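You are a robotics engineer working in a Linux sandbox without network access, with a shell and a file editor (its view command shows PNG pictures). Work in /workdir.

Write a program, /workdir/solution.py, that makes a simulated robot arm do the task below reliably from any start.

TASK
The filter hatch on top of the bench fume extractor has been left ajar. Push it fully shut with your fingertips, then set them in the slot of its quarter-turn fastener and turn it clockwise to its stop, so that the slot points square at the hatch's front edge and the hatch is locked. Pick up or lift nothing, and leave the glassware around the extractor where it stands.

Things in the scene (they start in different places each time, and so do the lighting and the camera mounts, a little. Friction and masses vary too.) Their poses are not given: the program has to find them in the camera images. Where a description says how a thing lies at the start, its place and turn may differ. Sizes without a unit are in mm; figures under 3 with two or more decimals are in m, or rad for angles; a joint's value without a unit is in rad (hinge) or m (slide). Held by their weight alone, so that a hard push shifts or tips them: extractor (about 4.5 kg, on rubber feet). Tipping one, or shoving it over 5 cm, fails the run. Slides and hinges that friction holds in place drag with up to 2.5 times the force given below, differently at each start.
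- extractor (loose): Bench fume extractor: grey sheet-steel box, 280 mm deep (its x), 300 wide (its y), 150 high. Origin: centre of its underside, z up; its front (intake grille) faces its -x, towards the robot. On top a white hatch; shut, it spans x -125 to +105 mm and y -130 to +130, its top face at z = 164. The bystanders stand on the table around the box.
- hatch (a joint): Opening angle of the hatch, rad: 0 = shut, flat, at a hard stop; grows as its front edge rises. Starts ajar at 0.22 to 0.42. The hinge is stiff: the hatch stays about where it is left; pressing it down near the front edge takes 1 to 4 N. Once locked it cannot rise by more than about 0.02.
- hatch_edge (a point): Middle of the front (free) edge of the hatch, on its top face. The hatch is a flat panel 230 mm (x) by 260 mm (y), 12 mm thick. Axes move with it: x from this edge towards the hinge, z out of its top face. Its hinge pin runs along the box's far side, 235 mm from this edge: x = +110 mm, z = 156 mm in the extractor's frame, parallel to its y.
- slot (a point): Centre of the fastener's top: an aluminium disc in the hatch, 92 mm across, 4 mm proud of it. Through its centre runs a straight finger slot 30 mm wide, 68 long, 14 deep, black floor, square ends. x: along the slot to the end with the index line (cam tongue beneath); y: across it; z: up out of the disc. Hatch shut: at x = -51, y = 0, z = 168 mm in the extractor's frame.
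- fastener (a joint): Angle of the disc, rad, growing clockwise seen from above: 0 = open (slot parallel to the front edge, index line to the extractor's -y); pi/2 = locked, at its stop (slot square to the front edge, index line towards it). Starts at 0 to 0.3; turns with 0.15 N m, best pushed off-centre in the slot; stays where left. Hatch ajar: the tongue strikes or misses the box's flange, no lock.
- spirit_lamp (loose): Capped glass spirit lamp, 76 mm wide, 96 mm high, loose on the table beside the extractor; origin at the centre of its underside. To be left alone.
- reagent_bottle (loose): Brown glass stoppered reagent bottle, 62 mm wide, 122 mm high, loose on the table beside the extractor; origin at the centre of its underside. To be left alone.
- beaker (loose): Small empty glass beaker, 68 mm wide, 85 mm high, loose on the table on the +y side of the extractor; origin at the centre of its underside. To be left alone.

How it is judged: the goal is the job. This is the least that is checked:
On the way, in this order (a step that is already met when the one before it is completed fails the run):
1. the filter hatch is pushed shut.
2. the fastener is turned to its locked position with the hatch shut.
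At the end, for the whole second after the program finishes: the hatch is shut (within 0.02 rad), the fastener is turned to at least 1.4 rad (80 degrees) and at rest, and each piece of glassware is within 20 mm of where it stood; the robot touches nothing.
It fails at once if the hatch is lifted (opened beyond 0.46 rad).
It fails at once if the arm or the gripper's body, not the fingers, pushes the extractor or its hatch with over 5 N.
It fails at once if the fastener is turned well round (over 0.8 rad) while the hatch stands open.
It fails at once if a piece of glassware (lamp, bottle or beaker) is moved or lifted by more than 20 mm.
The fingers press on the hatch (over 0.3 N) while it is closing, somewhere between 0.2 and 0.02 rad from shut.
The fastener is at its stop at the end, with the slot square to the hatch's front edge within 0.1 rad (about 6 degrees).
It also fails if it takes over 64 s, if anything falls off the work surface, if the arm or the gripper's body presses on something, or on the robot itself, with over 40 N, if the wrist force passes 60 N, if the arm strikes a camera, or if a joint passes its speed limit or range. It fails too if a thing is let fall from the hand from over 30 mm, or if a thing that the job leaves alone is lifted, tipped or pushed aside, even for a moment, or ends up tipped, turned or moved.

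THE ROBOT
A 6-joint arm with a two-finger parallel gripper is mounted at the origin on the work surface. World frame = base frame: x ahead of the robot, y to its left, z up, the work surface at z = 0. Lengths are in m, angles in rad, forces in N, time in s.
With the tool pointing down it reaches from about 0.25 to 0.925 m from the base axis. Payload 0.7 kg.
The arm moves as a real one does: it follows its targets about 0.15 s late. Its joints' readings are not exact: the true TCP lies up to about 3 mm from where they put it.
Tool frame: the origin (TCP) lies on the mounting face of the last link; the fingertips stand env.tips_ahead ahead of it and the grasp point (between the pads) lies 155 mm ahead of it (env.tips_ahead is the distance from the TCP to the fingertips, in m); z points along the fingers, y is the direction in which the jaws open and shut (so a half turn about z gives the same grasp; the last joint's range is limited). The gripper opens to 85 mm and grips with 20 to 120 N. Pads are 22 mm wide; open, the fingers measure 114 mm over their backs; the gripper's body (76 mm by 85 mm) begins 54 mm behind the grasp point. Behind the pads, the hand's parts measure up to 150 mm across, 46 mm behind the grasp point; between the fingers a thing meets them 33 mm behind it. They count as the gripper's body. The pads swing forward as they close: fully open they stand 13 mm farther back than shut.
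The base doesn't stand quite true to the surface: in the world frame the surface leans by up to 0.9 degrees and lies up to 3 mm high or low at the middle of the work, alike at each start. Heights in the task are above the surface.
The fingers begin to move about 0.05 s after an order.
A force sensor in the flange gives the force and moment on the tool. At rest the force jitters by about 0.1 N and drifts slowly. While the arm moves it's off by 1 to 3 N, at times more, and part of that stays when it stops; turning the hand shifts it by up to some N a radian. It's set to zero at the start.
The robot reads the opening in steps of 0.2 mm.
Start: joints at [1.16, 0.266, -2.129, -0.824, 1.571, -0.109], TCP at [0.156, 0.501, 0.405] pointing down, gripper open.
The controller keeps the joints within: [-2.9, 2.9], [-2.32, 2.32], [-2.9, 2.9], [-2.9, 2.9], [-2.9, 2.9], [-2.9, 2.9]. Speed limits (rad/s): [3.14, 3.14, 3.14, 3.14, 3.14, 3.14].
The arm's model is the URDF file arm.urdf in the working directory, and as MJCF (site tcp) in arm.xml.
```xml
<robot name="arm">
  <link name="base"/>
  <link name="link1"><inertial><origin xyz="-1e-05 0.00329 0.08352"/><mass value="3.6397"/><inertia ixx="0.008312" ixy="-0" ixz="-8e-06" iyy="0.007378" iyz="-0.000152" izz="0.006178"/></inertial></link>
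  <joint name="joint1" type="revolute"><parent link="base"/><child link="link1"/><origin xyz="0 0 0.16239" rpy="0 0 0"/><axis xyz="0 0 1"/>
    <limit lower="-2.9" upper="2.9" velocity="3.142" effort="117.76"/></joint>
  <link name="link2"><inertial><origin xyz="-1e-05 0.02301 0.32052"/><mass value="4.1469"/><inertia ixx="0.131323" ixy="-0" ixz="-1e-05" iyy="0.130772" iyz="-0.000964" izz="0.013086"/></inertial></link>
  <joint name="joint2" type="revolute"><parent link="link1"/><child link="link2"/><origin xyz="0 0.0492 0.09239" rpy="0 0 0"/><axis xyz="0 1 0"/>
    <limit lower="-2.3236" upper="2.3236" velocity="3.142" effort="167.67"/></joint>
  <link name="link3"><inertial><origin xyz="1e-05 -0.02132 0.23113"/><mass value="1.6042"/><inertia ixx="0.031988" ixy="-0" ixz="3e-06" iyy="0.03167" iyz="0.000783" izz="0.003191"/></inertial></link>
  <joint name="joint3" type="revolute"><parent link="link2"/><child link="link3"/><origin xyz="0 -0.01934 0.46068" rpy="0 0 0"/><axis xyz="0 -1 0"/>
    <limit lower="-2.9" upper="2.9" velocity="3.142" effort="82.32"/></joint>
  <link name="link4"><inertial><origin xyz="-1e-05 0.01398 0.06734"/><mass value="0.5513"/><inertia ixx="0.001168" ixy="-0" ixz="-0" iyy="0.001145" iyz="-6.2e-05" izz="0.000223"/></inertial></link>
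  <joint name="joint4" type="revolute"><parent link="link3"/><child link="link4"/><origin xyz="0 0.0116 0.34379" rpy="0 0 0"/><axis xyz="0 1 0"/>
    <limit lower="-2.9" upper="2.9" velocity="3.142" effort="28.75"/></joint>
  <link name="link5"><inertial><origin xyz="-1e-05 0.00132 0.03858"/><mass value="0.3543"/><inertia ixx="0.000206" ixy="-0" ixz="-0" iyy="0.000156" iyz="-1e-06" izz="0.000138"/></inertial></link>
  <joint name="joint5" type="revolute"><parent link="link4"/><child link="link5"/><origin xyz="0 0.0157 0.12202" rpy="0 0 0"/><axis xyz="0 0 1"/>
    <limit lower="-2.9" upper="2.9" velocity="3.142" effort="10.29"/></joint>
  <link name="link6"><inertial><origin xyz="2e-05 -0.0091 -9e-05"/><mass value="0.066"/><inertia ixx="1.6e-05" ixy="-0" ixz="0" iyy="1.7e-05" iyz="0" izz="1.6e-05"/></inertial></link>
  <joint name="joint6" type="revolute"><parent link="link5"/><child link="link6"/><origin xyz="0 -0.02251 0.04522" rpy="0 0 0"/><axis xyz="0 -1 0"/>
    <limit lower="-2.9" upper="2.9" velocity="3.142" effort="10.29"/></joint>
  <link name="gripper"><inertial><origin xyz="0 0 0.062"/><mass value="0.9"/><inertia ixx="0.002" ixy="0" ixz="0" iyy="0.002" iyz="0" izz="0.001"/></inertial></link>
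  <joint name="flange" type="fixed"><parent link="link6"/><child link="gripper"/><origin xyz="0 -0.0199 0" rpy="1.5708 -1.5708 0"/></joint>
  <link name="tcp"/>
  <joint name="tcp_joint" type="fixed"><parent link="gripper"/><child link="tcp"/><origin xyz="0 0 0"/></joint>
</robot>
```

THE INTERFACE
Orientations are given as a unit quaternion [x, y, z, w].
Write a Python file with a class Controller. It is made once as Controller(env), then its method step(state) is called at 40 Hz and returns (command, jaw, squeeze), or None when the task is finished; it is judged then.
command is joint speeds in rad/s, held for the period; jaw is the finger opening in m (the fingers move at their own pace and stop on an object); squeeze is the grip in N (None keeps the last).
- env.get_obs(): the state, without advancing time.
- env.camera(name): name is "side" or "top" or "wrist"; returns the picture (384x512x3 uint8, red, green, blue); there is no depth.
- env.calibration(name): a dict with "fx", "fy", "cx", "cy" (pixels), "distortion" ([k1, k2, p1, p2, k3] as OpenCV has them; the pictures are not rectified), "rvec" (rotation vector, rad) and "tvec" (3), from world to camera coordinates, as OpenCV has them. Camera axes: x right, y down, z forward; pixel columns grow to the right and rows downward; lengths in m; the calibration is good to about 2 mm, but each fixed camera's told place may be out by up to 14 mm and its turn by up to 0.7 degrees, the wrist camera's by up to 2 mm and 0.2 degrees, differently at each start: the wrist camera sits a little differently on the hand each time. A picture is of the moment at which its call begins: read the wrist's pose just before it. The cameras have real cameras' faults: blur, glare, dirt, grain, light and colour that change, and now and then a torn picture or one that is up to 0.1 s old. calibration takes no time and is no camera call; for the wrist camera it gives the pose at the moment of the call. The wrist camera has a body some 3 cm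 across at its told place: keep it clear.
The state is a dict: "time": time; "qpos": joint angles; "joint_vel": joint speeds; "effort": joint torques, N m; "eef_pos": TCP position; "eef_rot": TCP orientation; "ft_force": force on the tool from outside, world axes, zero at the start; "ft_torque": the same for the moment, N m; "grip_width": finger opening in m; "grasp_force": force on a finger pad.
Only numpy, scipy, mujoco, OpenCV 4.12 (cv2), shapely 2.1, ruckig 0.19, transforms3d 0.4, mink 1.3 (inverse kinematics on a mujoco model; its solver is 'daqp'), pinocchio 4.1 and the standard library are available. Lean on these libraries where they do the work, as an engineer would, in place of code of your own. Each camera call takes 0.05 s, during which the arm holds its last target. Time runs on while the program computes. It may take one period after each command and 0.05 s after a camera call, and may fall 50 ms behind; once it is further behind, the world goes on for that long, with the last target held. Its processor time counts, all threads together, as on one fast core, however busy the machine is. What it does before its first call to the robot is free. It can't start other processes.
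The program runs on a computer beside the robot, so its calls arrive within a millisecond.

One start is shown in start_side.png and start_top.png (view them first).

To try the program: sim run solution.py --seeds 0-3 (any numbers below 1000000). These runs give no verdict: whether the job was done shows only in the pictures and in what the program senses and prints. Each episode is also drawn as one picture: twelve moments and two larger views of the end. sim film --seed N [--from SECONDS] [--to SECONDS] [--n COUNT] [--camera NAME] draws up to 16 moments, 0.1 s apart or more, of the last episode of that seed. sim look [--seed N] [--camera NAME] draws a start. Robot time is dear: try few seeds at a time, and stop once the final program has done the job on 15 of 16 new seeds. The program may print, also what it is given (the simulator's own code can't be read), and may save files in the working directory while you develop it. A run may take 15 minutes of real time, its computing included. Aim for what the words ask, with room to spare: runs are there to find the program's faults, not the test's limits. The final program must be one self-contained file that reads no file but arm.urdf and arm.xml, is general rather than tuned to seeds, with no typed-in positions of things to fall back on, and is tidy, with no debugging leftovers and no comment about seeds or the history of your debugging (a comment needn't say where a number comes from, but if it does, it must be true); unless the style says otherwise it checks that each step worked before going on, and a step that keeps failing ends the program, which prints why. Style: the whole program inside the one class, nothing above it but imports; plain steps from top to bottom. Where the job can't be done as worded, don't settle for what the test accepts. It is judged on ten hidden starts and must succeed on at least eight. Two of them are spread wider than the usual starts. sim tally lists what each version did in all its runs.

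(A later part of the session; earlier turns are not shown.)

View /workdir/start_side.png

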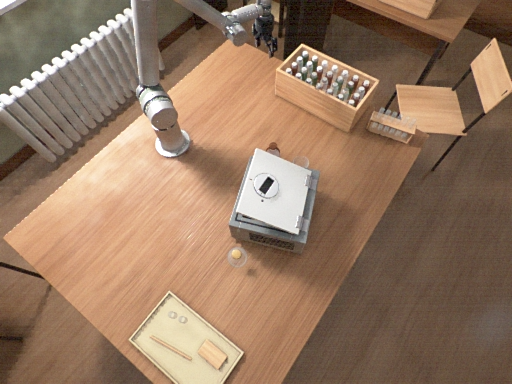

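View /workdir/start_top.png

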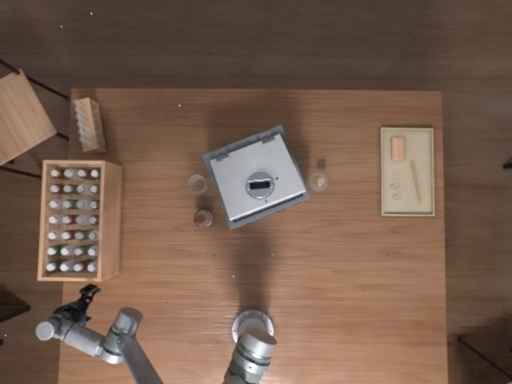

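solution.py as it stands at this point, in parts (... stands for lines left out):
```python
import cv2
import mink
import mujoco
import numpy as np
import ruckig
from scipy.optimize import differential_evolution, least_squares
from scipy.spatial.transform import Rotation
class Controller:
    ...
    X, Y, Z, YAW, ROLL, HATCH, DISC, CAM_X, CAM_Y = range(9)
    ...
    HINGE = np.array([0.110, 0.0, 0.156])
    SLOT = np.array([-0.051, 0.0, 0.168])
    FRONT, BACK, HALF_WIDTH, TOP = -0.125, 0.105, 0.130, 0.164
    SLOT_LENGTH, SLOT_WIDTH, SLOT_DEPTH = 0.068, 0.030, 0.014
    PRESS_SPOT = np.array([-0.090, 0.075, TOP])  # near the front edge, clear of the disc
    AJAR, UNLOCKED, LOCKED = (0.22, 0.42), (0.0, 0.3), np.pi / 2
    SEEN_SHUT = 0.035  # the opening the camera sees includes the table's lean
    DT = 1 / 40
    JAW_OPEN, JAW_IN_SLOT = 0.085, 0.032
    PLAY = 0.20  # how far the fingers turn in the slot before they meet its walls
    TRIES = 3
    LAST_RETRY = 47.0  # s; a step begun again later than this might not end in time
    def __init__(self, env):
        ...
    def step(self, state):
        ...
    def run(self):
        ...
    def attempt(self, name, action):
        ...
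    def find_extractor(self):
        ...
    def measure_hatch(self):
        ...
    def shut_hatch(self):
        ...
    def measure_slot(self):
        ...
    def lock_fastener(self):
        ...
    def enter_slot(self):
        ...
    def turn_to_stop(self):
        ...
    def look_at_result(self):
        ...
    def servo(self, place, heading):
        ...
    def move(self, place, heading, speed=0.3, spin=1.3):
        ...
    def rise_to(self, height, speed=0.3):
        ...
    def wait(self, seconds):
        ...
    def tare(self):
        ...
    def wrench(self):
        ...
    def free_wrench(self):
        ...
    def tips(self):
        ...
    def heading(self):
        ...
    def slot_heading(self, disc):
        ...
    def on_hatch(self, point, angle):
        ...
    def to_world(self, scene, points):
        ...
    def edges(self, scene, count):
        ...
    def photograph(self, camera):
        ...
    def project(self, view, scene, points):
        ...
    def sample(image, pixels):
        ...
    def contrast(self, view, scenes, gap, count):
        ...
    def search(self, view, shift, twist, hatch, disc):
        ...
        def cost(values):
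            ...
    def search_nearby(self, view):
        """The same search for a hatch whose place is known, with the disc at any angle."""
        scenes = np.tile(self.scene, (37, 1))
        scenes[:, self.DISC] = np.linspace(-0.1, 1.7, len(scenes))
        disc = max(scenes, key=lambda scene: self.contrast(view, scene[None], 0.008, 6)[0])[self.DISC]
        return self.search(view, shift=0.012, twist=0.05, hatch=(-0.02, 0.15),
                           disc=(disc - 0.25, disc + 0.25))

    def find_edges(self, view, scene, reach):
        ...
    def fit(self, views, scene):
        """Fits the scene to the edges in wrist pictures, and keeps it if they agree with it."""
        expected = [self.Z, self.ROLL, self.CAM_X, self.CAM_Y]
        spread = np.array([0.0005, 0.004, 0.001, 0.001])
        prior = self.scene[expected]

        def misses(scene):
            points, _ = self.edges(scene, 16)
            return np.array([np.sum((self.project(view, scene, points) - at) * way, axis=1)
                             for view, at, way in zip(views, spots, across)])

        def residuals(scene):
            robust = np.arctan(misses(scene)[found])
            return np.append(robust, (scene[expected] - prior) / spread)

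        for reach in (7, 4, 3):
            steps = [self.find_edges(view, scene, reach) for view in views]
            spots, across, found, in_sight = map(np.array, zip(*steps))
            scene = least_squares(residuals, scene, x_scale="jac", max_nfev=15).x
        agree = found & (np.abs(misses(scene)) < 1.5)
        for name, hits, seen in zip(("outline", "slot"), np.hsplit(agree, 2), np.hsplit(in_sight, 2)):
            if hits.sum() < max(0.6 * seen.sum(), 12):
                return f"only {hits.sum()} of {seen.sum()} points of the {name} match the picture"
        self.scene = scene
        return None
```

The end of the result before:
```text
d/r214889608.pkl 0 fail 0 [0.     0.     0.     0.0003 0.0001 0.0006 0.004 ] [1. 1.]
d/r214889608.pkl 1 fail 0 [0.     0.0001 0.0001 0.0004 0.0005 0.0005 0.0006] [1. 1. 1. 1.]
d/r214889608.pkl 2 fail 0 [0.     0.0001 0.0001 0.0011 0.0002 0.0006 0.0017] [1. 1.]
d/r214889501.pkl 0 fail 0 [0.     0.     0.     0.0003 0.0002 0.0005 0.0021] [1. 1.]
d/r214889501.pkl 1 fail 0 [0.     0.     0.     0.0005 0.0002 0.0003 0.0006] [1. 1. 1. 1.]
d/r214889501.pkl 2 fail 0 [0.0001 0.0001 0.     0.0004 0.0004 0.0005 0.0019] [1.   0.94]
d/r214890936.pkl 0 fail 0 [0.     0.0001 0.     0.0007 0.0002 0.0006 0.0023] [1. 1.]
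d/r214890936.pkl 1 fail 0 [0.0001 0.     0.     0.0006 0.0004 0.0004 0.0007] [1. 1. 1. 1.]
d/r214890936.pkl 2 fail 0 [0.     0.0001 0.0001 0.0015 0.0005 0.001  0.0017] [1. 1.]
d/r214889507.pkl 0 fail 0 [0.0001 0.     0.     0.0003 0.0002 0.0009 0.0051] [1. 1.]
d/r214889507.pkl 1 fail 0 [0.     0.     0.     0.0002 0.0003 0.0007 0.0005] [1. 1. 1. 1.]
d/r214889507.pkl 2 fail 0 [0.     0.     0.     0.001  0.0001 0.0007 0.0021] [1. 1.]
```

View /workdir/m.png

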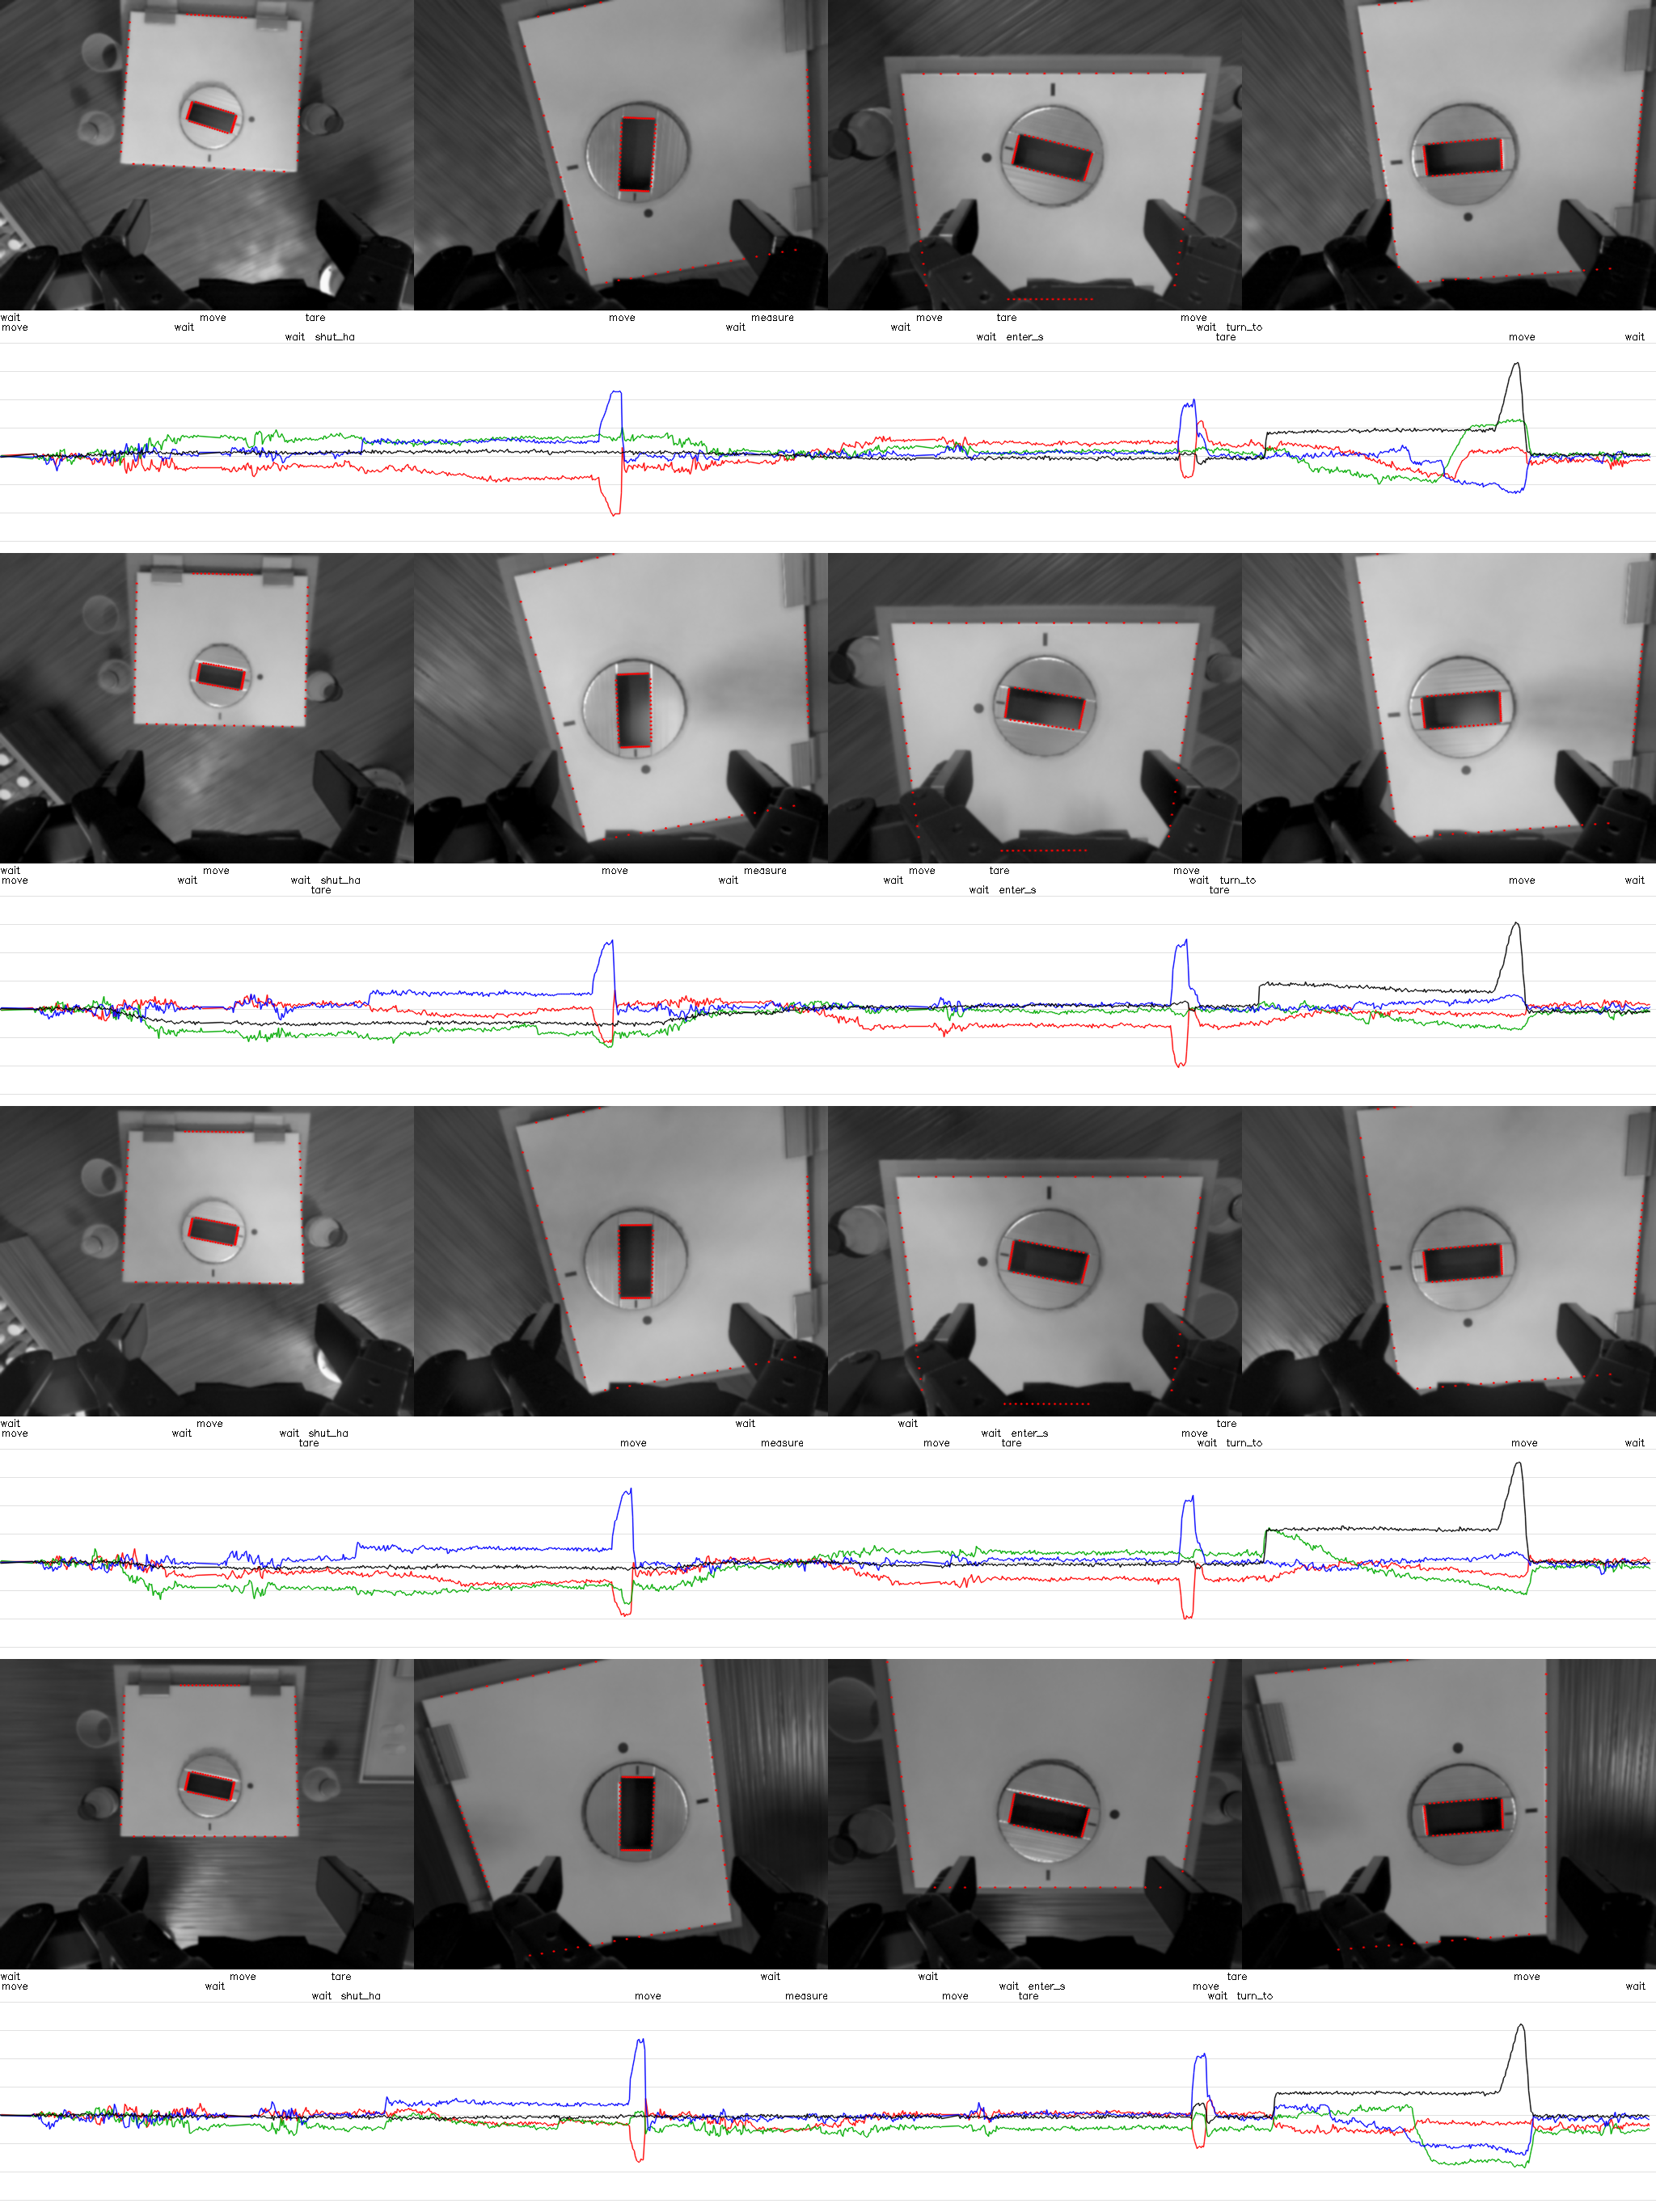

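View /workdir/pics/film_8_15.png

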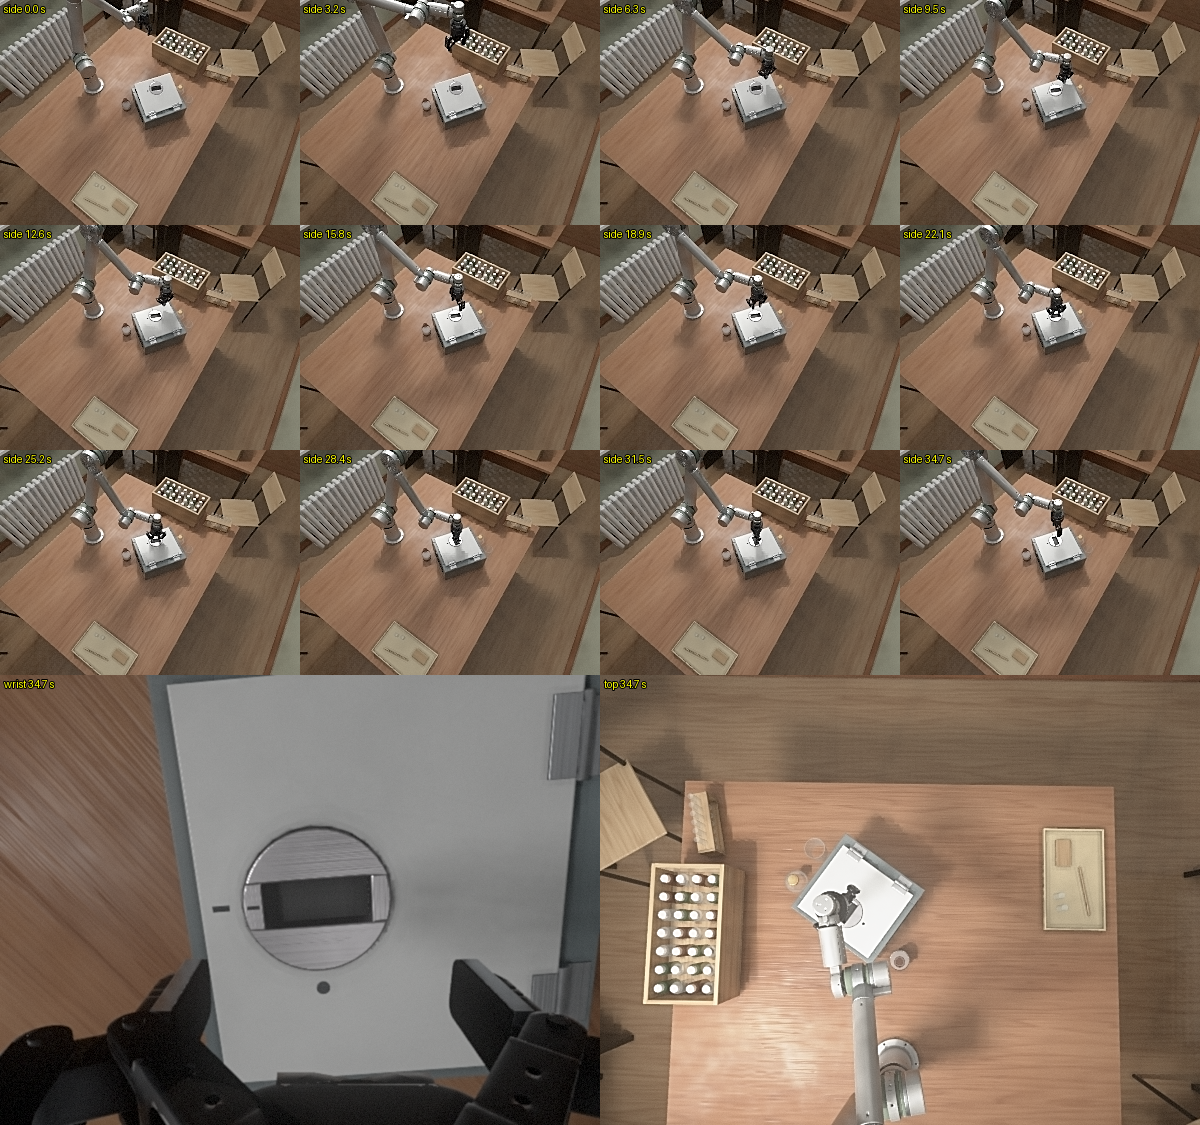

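```bash
cd /workdir; cat solution.py wrap.txt > dev.py; cat >> dev.py <<'E'
    missed=False
    def enter_slot(s):
        if not s.missed:
            s.missed=True; s.scene[0]+=0.009
        return (yield from super().enter_slot())
E
sim run dev.py --seeds 2; sed -n 1,215p solution.py; awk 'length>100{print FILENAME": "FNR}' solution.py
```

```text
seed 2: ran (45.96 s, 1.41 s of it while the program computed)
  peaks (forces smoothed over 0.04 s; joint_speed as a share of its limit): {'wrist_N': 14.81, 'joint_speed': 0.4}
  printed:
    4.1 fit [ 0.5674  0.0515 -0.0006  0.0559  0.0001  0.3391  0.1202  0.     -0.0006] None slot [0.5296 0.0494 0.2203] None
    18.8 fit [ 0.5682  0.0526 -0.0033  0.0553 -0.0007 -0.0023  0.1179  0.0011  0.0011] None slot [0.5173 0.0499 0.1643] 0.1610035748495145
    29.3 fit [ 0.5682  0.0526 -0.0034  0.0558 -0.0019 -0.0023  0.1177  0.0011  0.0011] None slot [0.5173 0.05   0.1642] 0.1610035748495145
    Trying to lock the fastener: the fingers went only 1 mm into the slot.
    44.2 fit [ 0.5682  0.0525 -0.0035  0.0538 -0.0022 -0.0062  1.5711  0.0011  0.0011] None slot [0.5171 0.0501 0.1635] 0.1610035748495145
    Done: the hatch is shut and locked. The wrist camera puts the hatch at -0.006 rad and the fastener at 1.571.
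    d/r214978057.pkl
seed 2 drawn, picture: /workdir/pics/film_9_2.png
1 run
import cv2
import mink
import mujoco
import numpy as np
import ruckig
from scipy.optimize import differential_evolution, least_squares
from scipy.spatial.transform import Rotation


class Controller:
    """Pushes the extractor's hatch shut and locks its quarter-turn fastener.

    The job is the generator run(); each value it yields is one period's joint speeds.
    The hand always points down, so its pose is [x, y, z, heading], taken at the shut fingertips.
    What the cameras find is kept in the vector `scene`, indexed by the names below.
    """

    # The extractor's pose, its two joints, and the error in the wrist camera's told place.
    X, Y, Z, YAW, ROLL, HATCH, DISC, CAM_X, CAM_Y = range(9)

    # The extractor, in its own frame with the hatch shut.
    HINGE = np.array([0.110, 0.0, 0.156])
    SLOT = np.array([-0.051, 0.0, 0.168])
    FRONT, BACK, HALF_WIDTH, TOP = -0.125, 0.105, 0.130, 0.164
    SLOT_LENGTH, SLOT_WIDTH, SLOT_DEPTH = 0.068, 0.030, 0.014
    PRESS_SPOT = np.array([-0.090, 0.075, TOP])  # near the front edge, clear of the disc
    AJAR, UNLOCKED, LOCKED = (0.22, 0.42), (0.0, 0.3), np.pi / 2
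    SEEN_SHUT = 0.035  # the opening the camera sees includes the table's lean

    DT = 1 / 40
    JAW_OPEN, JAW_IN_SLOT = 0.085, 0.032
    PLAY = 0.20  # how far the fingers turn in the slot before they meet its walls
    TRIES = 3
    LAST_RETRY = 47.0  # s; a step begun again later than this might not end in time

    def __init__(self, env):
        self.env = env
        self.arm = mink.Configuration(mujoco.MjModel.from_xml_path("arm.xml"))
        self.tcp_task = mink.FrameTask("tcp", "site", position_cost=1.0, orientation_cost=0.5)
        self.limits = [mink.ConfigurationLimit(self.arm.model)]
        self.state = env.get_obs()
        self.arm.update(np.array(self.state["qpos"]))
        x_axis = Rotation.from_quat(self.state["eef_rot"]).apply([1.0, 0.0, 0.0])
        self.target = np.append(self.tips(), np.arctan2(x_axis[1], x_axis[0]))
        self.jaw = self.JAW_OPEN
        self.scene = None
        self.touched_top = None  # height at which the fingertips met the shut hatch
        self.half_turn = None  # 0 or pi: which way round the hand goes into the slot
        self.zeros = None  # headings, each with the force sensor's reading in the air
        self.job = self.run()

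    def step(self, state):
        self.state = state
        speeds = next(self.job, None)
        return None if speeds is None else (speeds, self.jaw, None)

    # ------------------------------------------------------------------ the job

    def run(self):
        try:
            yield from self.attempt("find the extractor", self.find_extractor)
            yield from self.attempt("measure the hatch", self.measure_hatch)
            yield from self.attempt("shut the hatch", self.shut_hatch)
            yield from self.attempt("lock the fastener", self.lock_fastener)
            print(f"Done: the hatch is shut and locked. The wrist camera puts the hatch at "
                  f"{self.scene[self.HATCH]:.3f} rad and the fastener at {self.scene[self.DISC]:.3f}.")
        except RuntimeError as error:
            print(f"Stopped: {error}.")
            yield from self.rise_to(self.target[2] + 0.04)

    def attempt(self, name, action):
        """Repeats an action, which returns None or what went wrong, until it works."""
        for _ in range(self.TRIES):
            fault = yield from action()
            if fault is None:
                return
            print(f"Trying to {name}: {fault}.")
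            if self.state["time"] > self.LAST_RETRY:
                raise RuntimeError(f"no time is left to {name}: {fault}")
        raise RuntimeError(f"could not {name} in {self.TRIES} tries: {fault}")

    def find_extractor(self):
        """Searches all places within reach for the hatch, in a fixed camera's picture."""
        x, y = np.mgrid[0.2:0.9:0.01, -0.6:0.6:0.01].reshape(2, -1)
        near = (np.hypot(x, y) > 0.3) & (np.hypot(x, y) < 0.9)
        scenes = np.zeros((near.sum(), 9))
        scenes[:, self.X], scenes[:, self.Y] = x[near], y[near]
        scenes[:, self.HATCH], scenes[:, self.DISC] = np.mean(self.AJAR), np.mean(self.UNLOCKED)
        for camera in ("top", "side"):
            view = yield from self.photograph(camera)
            best = 0.0
            for yaw in np.arange(-1.5, 1.55, 0.1):
                scenes[:, self.YAW] = yaw
                scores = self.contrast(view, scenes, gap=0.011, count=4)
                if scores.max() > best:
                    best, self.scene = scores.max(), scenes[scores.argmax()].copy()
            if best > 0.7:
                return None
        return "nothing in the fixed cameras' pictures looks like the hatch"

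    def measure_hatch(self):
        """Looks at the whole hatch with the wrist camera, for its place and opening."""
        self.jaw = self.JAW_OPEN
        yield from self.rise_to(0.33)
        above = self.on_hatch(np.array([-0.040, 0.0, self.TOP]), 0.0)
        above[2] += np.interp(np.hypot(*above[:2]), [0.68, 0.85], [0.32, 0.18])  # within reach
        yield from self.move(above, self.scene[self.YAW])
        view = yield from self.photograph("wrist")
        guess = self.search(view, shift=0.045, twist=0.2, hatch=(0.0, 0.47), disc=(-0.1, 0.4))
        return self.fit([view], guess)

    def shut_hatch(self):
        """Presses the hatch down its arc with the shut fingers until it meets its stop."""
        lever = np.linalg.norm((self.PRESS_SPOT - self.HINGE)[[0, 2]])
        angle = self.scene[self.HATCH] + 0.025 / lever
        self.jaw = 0.0
        yield from self.move(self.on_hatch(self.PRESS_SPOT, angle), self.scene[self.YAW])
        zero = yield from self.tare()

        # The hinge's drag is learnt on the way down; the stop is a clear rise above it.
        drags, stopped = [0.0], False
        while angle > -0.06 and not stopped:
            force = (self.wrench() - zero)[2]
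            if angle > 0.05:
                drags.append(force)
            stopped = force > (18.0 if angle > 0.05 else np.median(drags[-30:]) + 6.0)
            angle -= np.interp(angle, [0.035, 0.09], [0.004, 0.030]) / lever * self.DT
            yield self.servo(self.on_hatch(self.PRESS_SPOT, angle), self.target[3])
        height = self.tips()[2] - self.on_hatch(self.PRESS_SPOT, 0.0)[2]
        yield from self.rise_to(self.target[2] + 0.05)
        if not stopped:
            return "no stop was felt"
        if abs(height) > 0.010:
            yield from self.attempt("measure the hatch", self.measure_hatch)
            return f"the fingers stopped {1000 * height:.0f} mm from the shut height"

        self.scene[self.HATCH] = 0.0
        self.scene[self.Z] += height
        self.touched_top = self.on_hatch(self.PRESS_SPOT, 0.0)[2]
        yield from self.attempt("measure the slot", self.measure_slot)
        if self.scene[self.HATCH] > self.SEEN_SHUT:
            return f"it still stands {self.scene[self.HATCH]:.2f} rad open"
        return None

    def measure_slot(self):
        """Looks at the slot from both ends of the coming turn, the hand on the disc's axis.

        The two views cancel the error in the camera's mount. The swing between them also
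        records how the force sensor's zero shifts as the hand turns.
        """
        self.jaw = self.JAW_OPEN
        above = self.on_hatch(self.SLOT, 0.0) + [0.0, 0.0, 0.10]
        # The hand goes whichever way round keeps the last joint within range over the turn.
        askew = np.arctan2(above[1], above[0]) - self.scene[self.YAW]
        self.half_turn = np.pi if askew > 0.7 else 0.0
        yield from self.move(above, self.slot_heading(self.LOCKED + self.PLAY))
        views = [(yield from self.photograph("wrist"))]
        self.zeros = []
        for speeds in self.move(above, self.slot_heading(0.0), spin=0.8):
            self.zeros.append(np.append(self.heading(), self.wrench()))
            yield speeds
        views.append((yield from self.photograph("wrist")))
        return self.fit(views, self.search_nearby(views[-1]))

    def lock_fastener(self):
        """Sets the fingers in the slot, turns it to its stop, and looks at the result."""
        fault = yield from self.enter_slot()
        if fault is None:
            fault = yield from self.turn_to_stop()
        yield from self.rise_to(self.touched_top + 0.02, speed=0.04)
        self.jaw = self.JAW_OPEN
        yield from self.rise_to(self.touched_top + 0.10)
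        if fault is None:
            yield from self.attempt("see the fastener", self.look_at_result)
            if abs(self.scene[self.DISC] - self.LOCKED) > 0.04:
                fault = f"it stands at {self.scene[self.DISC]:.2f} rad"
        if fault is not None and self.state["time"] < self.LAST_RETRY:
            yield from self.attempt("measure the slot", self.measure_slot)
        if self.scene[self.HATCH] > self.SEEN_SHUT:
            raise RuntimeError("the hatch has come open again")
        return fault

    def enter_slot(self):
        """Lowers the fingers, spread along the slot, to its floor and lifts them just off it."""
        self.jaw = self.JAW_IN_SLOT
        rim = self.touched_top + self.SLOT[2] - self.TOP
        x, y, _ = self.on_hatch(self.SLOT, self.scene[self.HATCH])
        heading = self.slot_heading(self.scene[self.DISC])
        yield from self.move([x, y, rim + 0.008], heading)
        zero = yield from self.tare()
        while (self.wrench() - zero)[2] < 4.0:
            if self.target[2] < rim - self.SLOT_DEPTH - 0.008:
                return "the slot's floor was not felt"
            yield self.servo(self.target[:3] - [0.0, 0.0, 0.007 * self.DT], heading)
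        z = self.tips()[2]
        if rim - z < 0.7 * self.SLOT_DEPTH:
            return f"the fingers went only {1000 * (rim - z):.0f} mm into the slot"
        yield from self.move([x, y, z + 0.0035], heading)
        return None

    def turn_to_stop(self):
        """Turns clockwise until the torque rises well above the drag, then unloads the fingers."""
        centre = self.target[:3].copy()
        end = self.slot_heading(self.LOCKED + self.PLAY)
        zero = (yield from self.tare()) - self.free_wrench()
        drags, stopped, rate = [0.0], False, 0.0
        while self.target[3] > end - 0.2 and not stopped:
            load = self.wrench() - self.free_wrench() - zero
            left = self.target[3] - end
            if left > 0.12:
                drags.append(load[5])
            stopped = load[5] > (0.9 if left > 0.12 else np.median(drags[-30:]) + 0.35)
            side = np.linalg.norm(load[:2])
            if side > 25.0:
                break
solution.py: 66
solution.py: 380
solution.py: 419
```

```bash
cd /workdir; python3 - <<'E'
s=open('solution.py').read()
def rep(a,b):
    global s
    assert s.count(a)==1,a
    s=s.replace(a,b)
rep('''            print(f"Done: the hatch is shut and locked. The wrist camera puts the hatch at "
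                  f"{self.scene[self.HATCH]:.3f} rad and the fastener at {self.scene[self.DISC]:.3f}.")
''','''            hatch, disc = self.scene[[self.HATCH, self.DISC]]
            print(f"Done: shut and locked (hatch seen at {hatch:.3f} rad, fastener at {disc:.3f}).")
''')
rep('''        disc = max(scenes, key=lambda scene: self.contrast(view, scene[None], 0.008, 6)[0])[self.DISC]
''','''        scores = [self.contrast(view, scene[None], 0.008, 6)[0] for scene in scenes]
        disc = scenes[np.argmax(scores), self.DISC]
''')
rep('''        for name, hits, seen in zip(("outline", "slot"), np.hsplit(agree, 2), np.hsplit(in_sight, 2)):
''','''        parts = zip(("outline", "slot"), np.hsplit(agree, 2), np.hsplit(in_sight, 2))
        for name, hits, seen in parts:
''')
open('solution.py','w').write(s)
E
awk 'length>100{print FNR}' solution.py; sim run solution.py --seeds 1000-1007
```

```text
seed 1000: ran (35.1 s, 1.07 s of it while the program computed)
  peaks (forces smoothed over 0.04 s; joint_speed as a share of its limit): {'wrist_N': 15.43, 'joint_speed': 0.37}
  printed:
    Done: shut and locked (hatch seen at -0.006 rad, fastener at 1.570).
seed 1001: ran (36.93 s, 1.26 s of it while the program computed)
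  peaks (forces smoothed over 0.04 s; joint_speed as a share of its limit): {'wrist_N': 13.78, 'joint_speed': 0.38}
  printed:
    Done: shut and locked (hatch seen at -0.007 rad, fastener at 1.578).
seed 1002: ran (36.14 s, 1.09 s of it while the program computed)
  peaks (forces smoothed over 0.04 s; joint_speed as a share of its limit): {'wrist_N': 14.09, 'joint_speed': 0.36}
  printed:
    Done: shut and locked (hatch seen at -0.006 rad, fastener at 1.572).
seed 1003: ran (35.75 s, 1.05 s of it while the program computed)
  peaks (forces smoothed over 0.04 s; joint_speed as a share of its limit): {'wrist_N': 13.93, 'joint_speed': 0.39}
  printed:
    Done: shut and locked (hatch seen at -0.011 rad, fastener at 1.576).
seed 1004: ran (36.08 s, 1.13 s of it while the program computed)
  peaks (forces smoothed over 0.04 s; joint_speed as a share of its limit): {'wrist_N': 14.48, 'joint_speed': 0.36}
  printed:
    Done: shut and locked (hatch seen at -0.020 rad, fastener at 1.570).
seed 1005: ran (34.53 s, 1.18 s of it while the program computed)
  peaks (forces smoothed over 0.04 s; joint_speed as a share of its limit): {'wrist_N': 15.38, 'joint_speed': 0.37}
  printed:
    Done: shut and locked (hatch seen at -0.002 rad, fastener at 1.573).
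seed 1006: ran (35.59 s, 0.97 s of it while the program computed)
  peaks (forces smoothed over 0.04 s; joint_speed as a share of its limit): {'wrist_N': 13.23, 'joint_speed': 0.37}
  printed:
    Done: shut and locked (hatch seen at 0.002 rad, fastener at 1.569).
seed 1007: ran (34.44 s, 0.99 s of it while the program computed)
  peaks (forces smoothed over 0.04 s; joint_speed as a share of its limit): {'wrist_N': 14.2, 'joint_speed': 0.37}
  printed:
    Done: shut and locked (hatch seen at -0.003 rad, fastener at 1.569).
seed 1000 drawn, picture: /workdir/pics/film_17_1000.png
seed 1001 drawn, picture: /workdir/pics/film_17_1001.png
seed 1002 drawn, picture: /workdir/pics/film_17_1002.png
seed 1003 drawn, picture: /workdir/pics/film_17_1003.png
seed 1004 drawn, picture: /workdir/pics/film_17_1004.png
seed 1005 drawn, picture: /workdir/pics/film_17_1005.png
seed 1006 drawn, picture: /workdir/pics/film_17_1006.png
seed 1007 drawn, picture: /workdir/pics/film_17_1007.png
8 run
```

```bash
cd /workdir; sim run solution.py --seeds 1008-1015 | grep -v drawn; python3 - <<'E'
import cv2,glob,numpy as np
for k in (0,1):
    t=[]
    for s in range(1000+8*k,1008+8*k):
        im=cv2.imread(glob.glob(f'pics/film_*_{s}.png')[0])
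        a=cv2.resize(im[40:190,80:230],(300,300)); b=cv2.resize(im[490:640,980:1130],(300,300))
        t.append(np.hstack([a,b,cv2.resize(im[675:,:600],(400,300))]))
    cv2.imwrite(f'f{k}.png',np.vstack([np.hstack(t[i:i+2]) for i in range(0,8,2)]))
E
sim tally
```

View /workdir/f0.png

View /workdir/f1.png

```text
seed 1008: ran (35.58 s, 1.18 s of it while the program computed)
  peaks (forces smoothed over 0.04 s; joint_speed as a share of its limit): {'wrist_N': 13.77, 'joint_speed': 0.38}
  printed:
    Done: shut and locked (hatch seen at -0.005 rad, fastener at 1.573).
seed 1009: ran (35.7 s, 1.07 s of it while the program computed)
  peaks (forces smoothed over 0.04 s; joint_speed as a share of its limit): {'wrist_N': 13.8, 'joint_speed': 0.37}
  printed:
    Done: shut and locked (hatch seen at -0.004 rad, fastener at 1.572).
seed 1010: ran (34.83 s, 1.1 s of it while the program computed)
  peaks (forces smoothed over 0.04 s; joint_speed as a share of its limit): {'wrist_N': 13.53, 'joint_speed': 0.38}
  printed:
    Done: shut and locked (hatch seen at -0.008 rad, fastener at 1.571).
seed 1011: ran (34.45 s, 1.0 s of it while the program computed)
  peaks (forces smoothed over 0.04 s; joint_speed as a share of its limit): {'wrist_N': 14.22, 'joint_speed': 0.45}
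  printed:
    Done: shut and locked (hatch seen at -0.004 rad, fastener at 1.571).
seed 1012: ran (35.38 s, 1.08 s of it while the program computed)
  peaks (forces smoothed over 0.04 s; joint_speed as a share of its limit): {'wrist_N': 14.55, 'joint_speed': 0.37}
  printed:
    Done: shut and locked (hatch seen at -0.008 rad, fastener at 1.573).
seed 1013: ran (36.54 s, 1.07 s of it while the program computed)
  peaks (forces smoothed over 0.04 s; joint_speed as a share of its limit): {'wrist_N': 15.24, 'joint_speed': 0.37}
  printed:
    Done: shut and locked (hatch seen at -0.002 rad, fastener at 1.574).
seed 1014: ran (35.75 s, 1.18 s of it while the program computed)
  peaks (forces smoothed over 0.04 s; joint_speed as a share of its limit): {'wrist_N': 14.59, 'joint_speed': 0.37}
  printed:
    Done: shut and locked (hatch seen at -0.007 rad, fastener at 1.574).
seed 1015: ran (34.25 s, 0.95 s of it while the program computed)
  peaks (forces smoothed over 0.04 s; joint_speed as a share of its limit): {'wrist_N': 14.79, 'joint_speed': 0.36}
  printed:
    Done: shut and locked (hatch seen at -0.004 rad, fastener at 1.568).
8 run
version 1, probe.py: 2 runs, on seeds 0-1; peak wrist force 1 N, highest fall 0 mm, largest shift of a thing to be left alone 0 mm
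version 2, dev.py: 2 runs, on seeds 0-1; peak wrist force 16 N, highest fall 0 mm, largest shift of a thing to be left alone 0 mm
version 3, dev.py: 4 runs, on seeds 3,7,11,15; peak wrist force 16 N, highest fall 0 mm, largest shift of a thing to be left alone 0 mm
version 4, dev.py: 1 runs, on seeds 2; peak wrist force 15 N, highest fall 0 mm, largest shift of a thing to be left alone 0 mm
version 5, solution.py as it stands: 16 runs, on seeds 1000-1015; peak wrist force 15 N, highest fall 0 mm, largest shift of a thing to be left alone 0 mm
```

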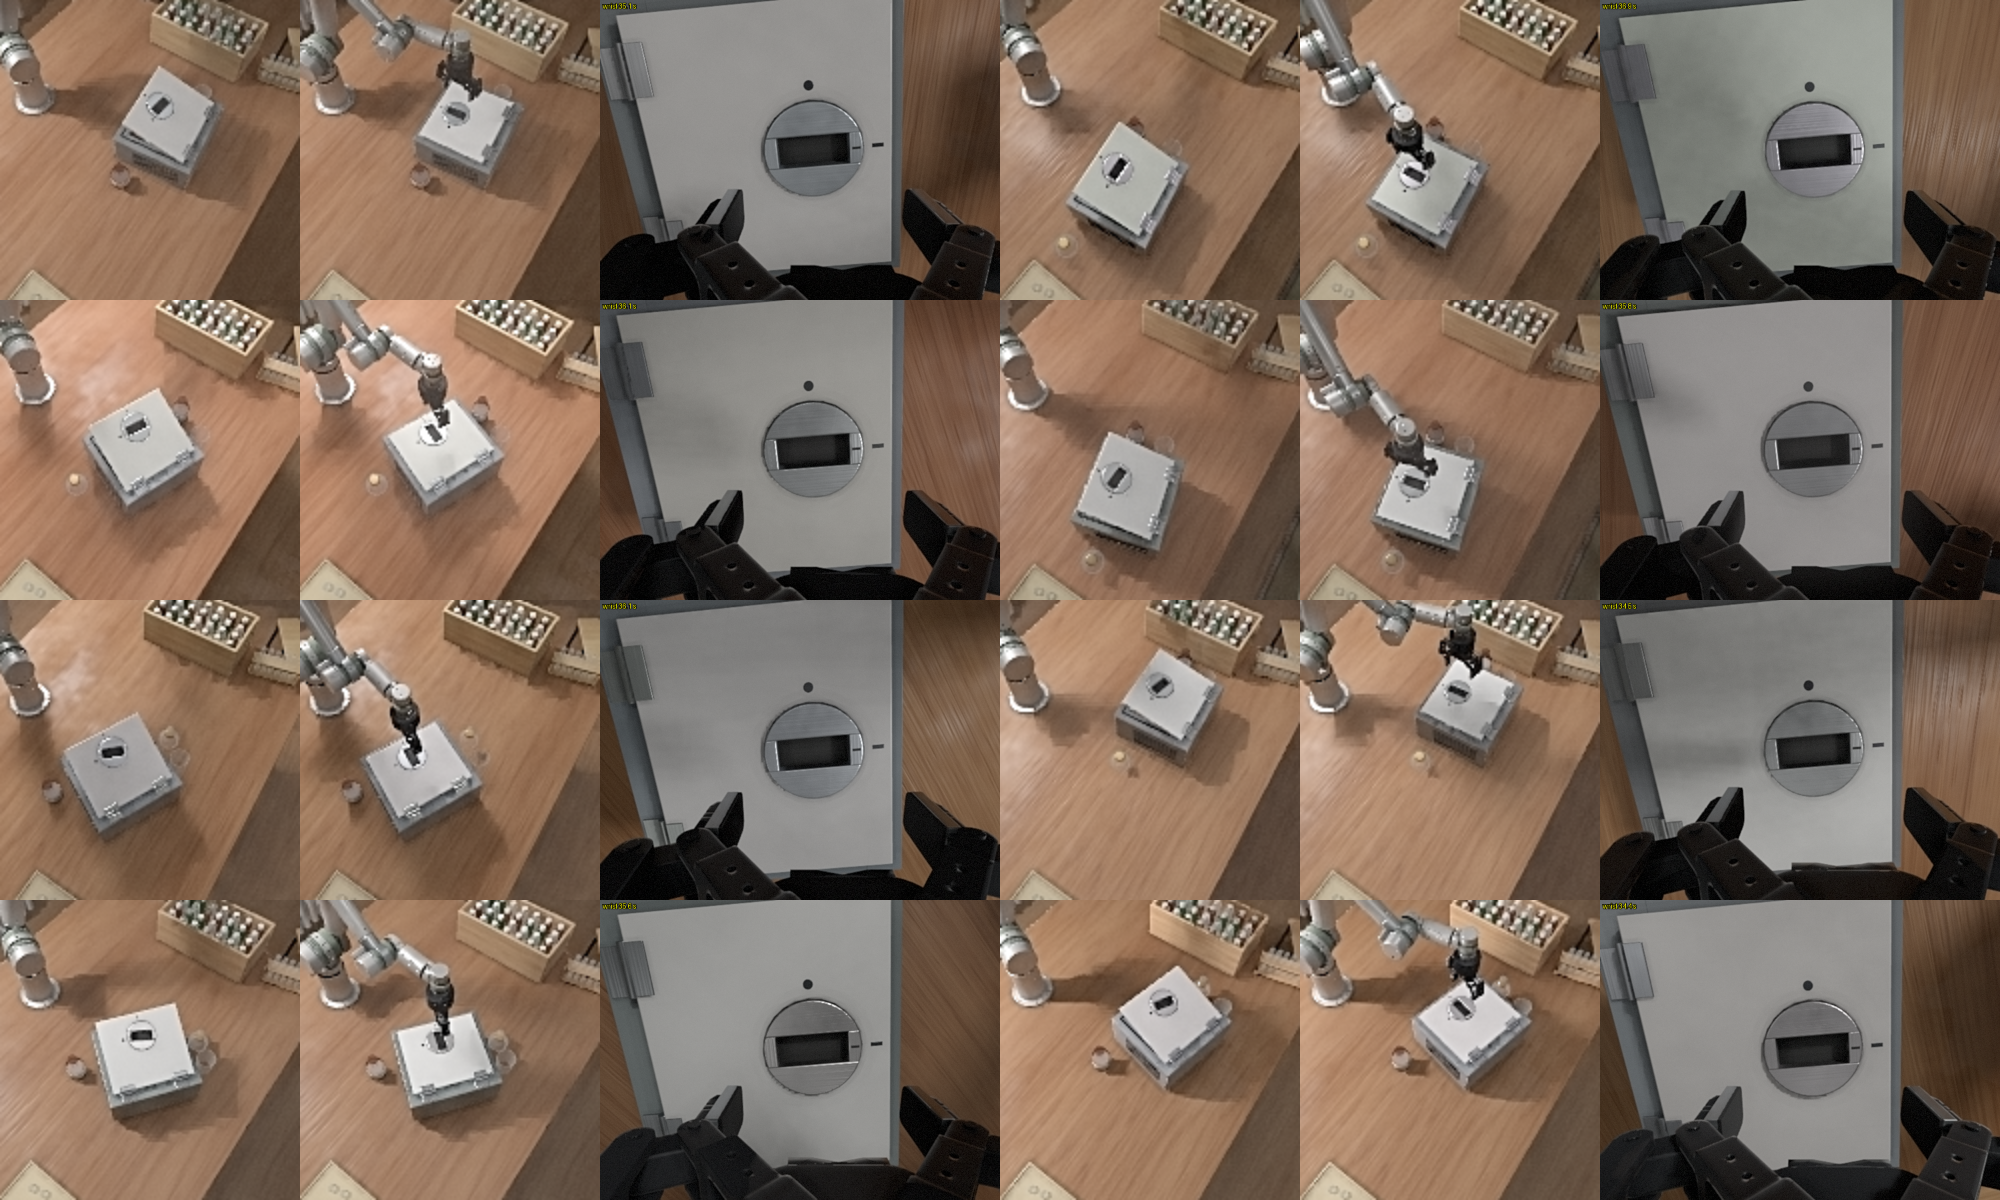

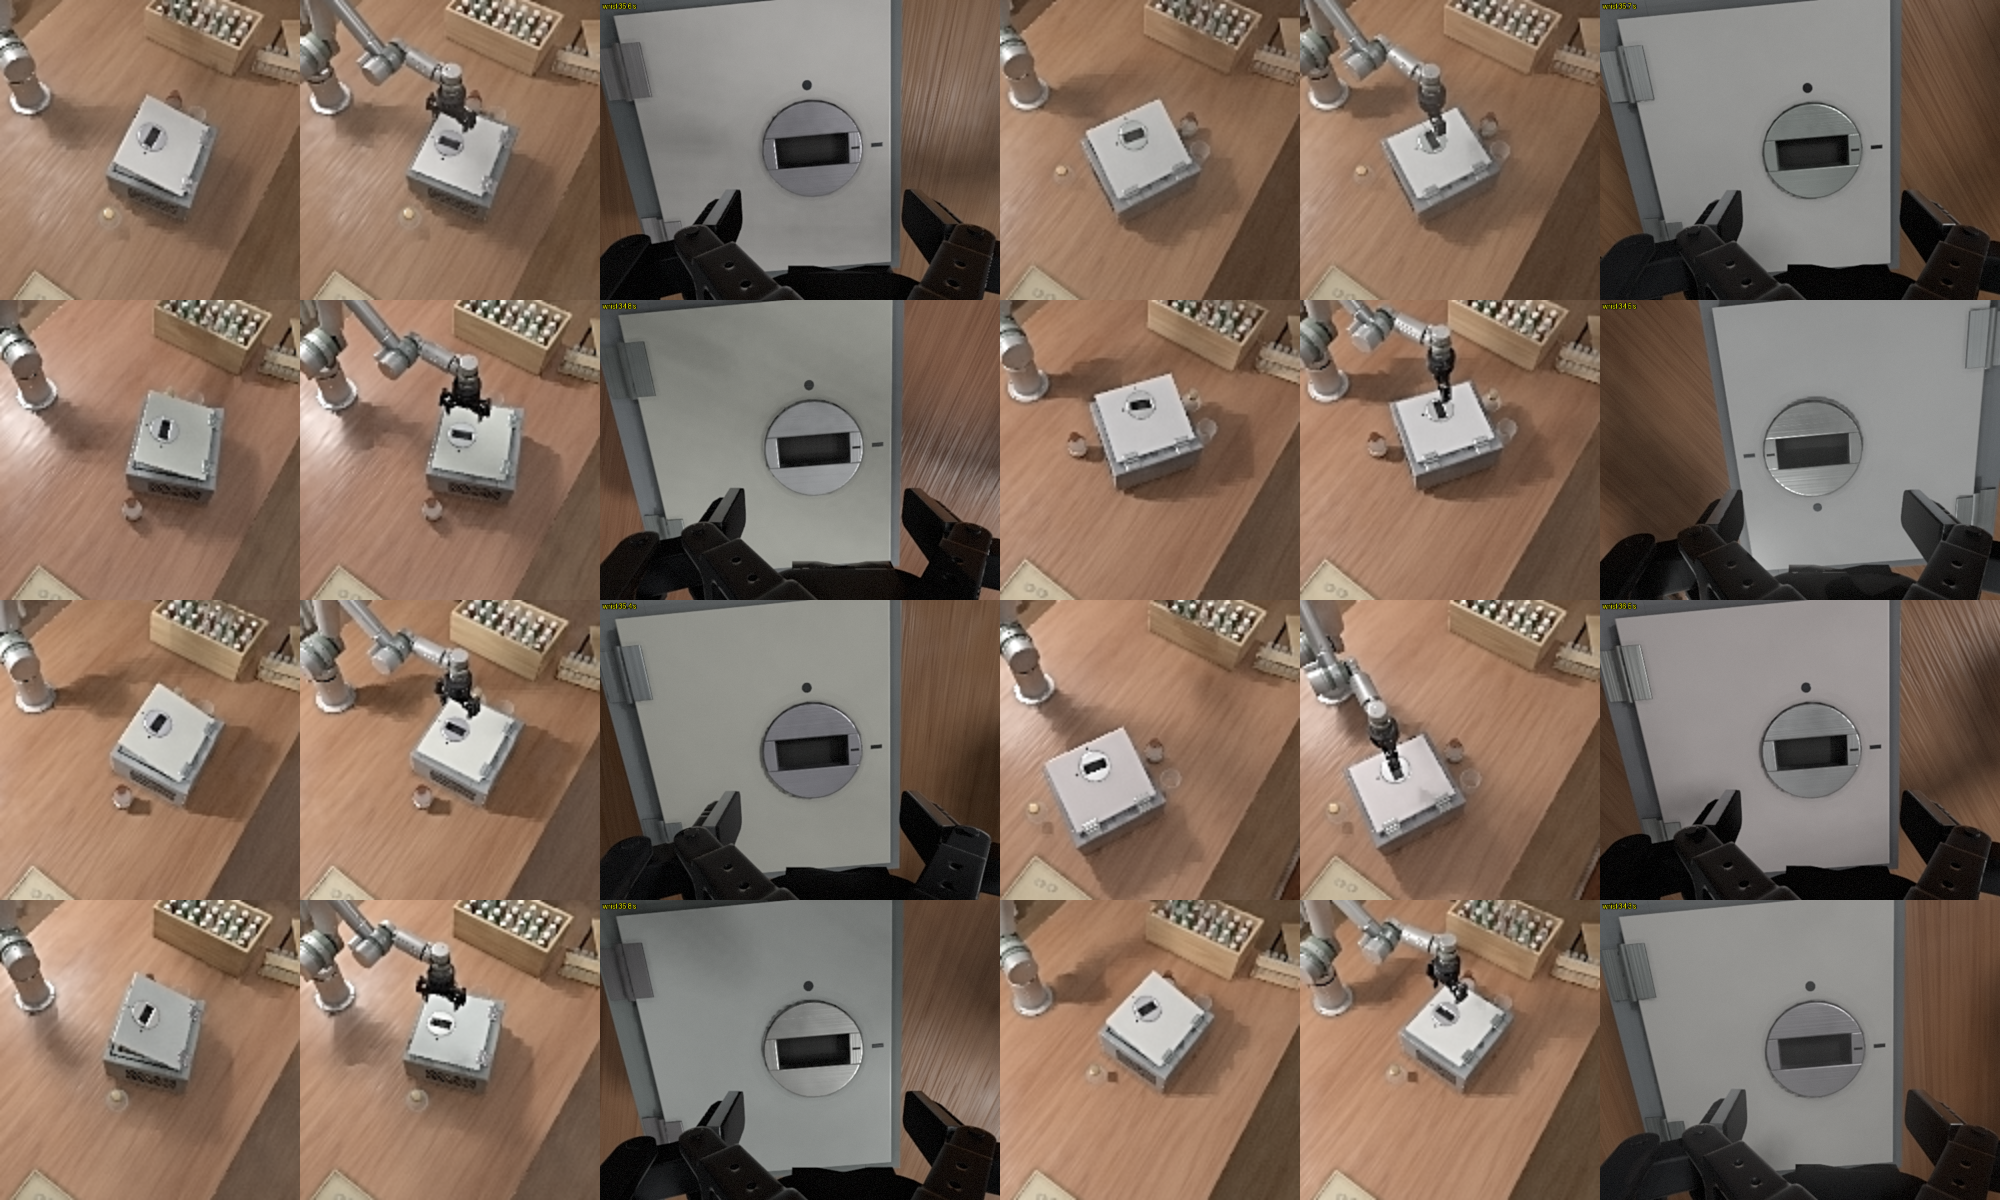

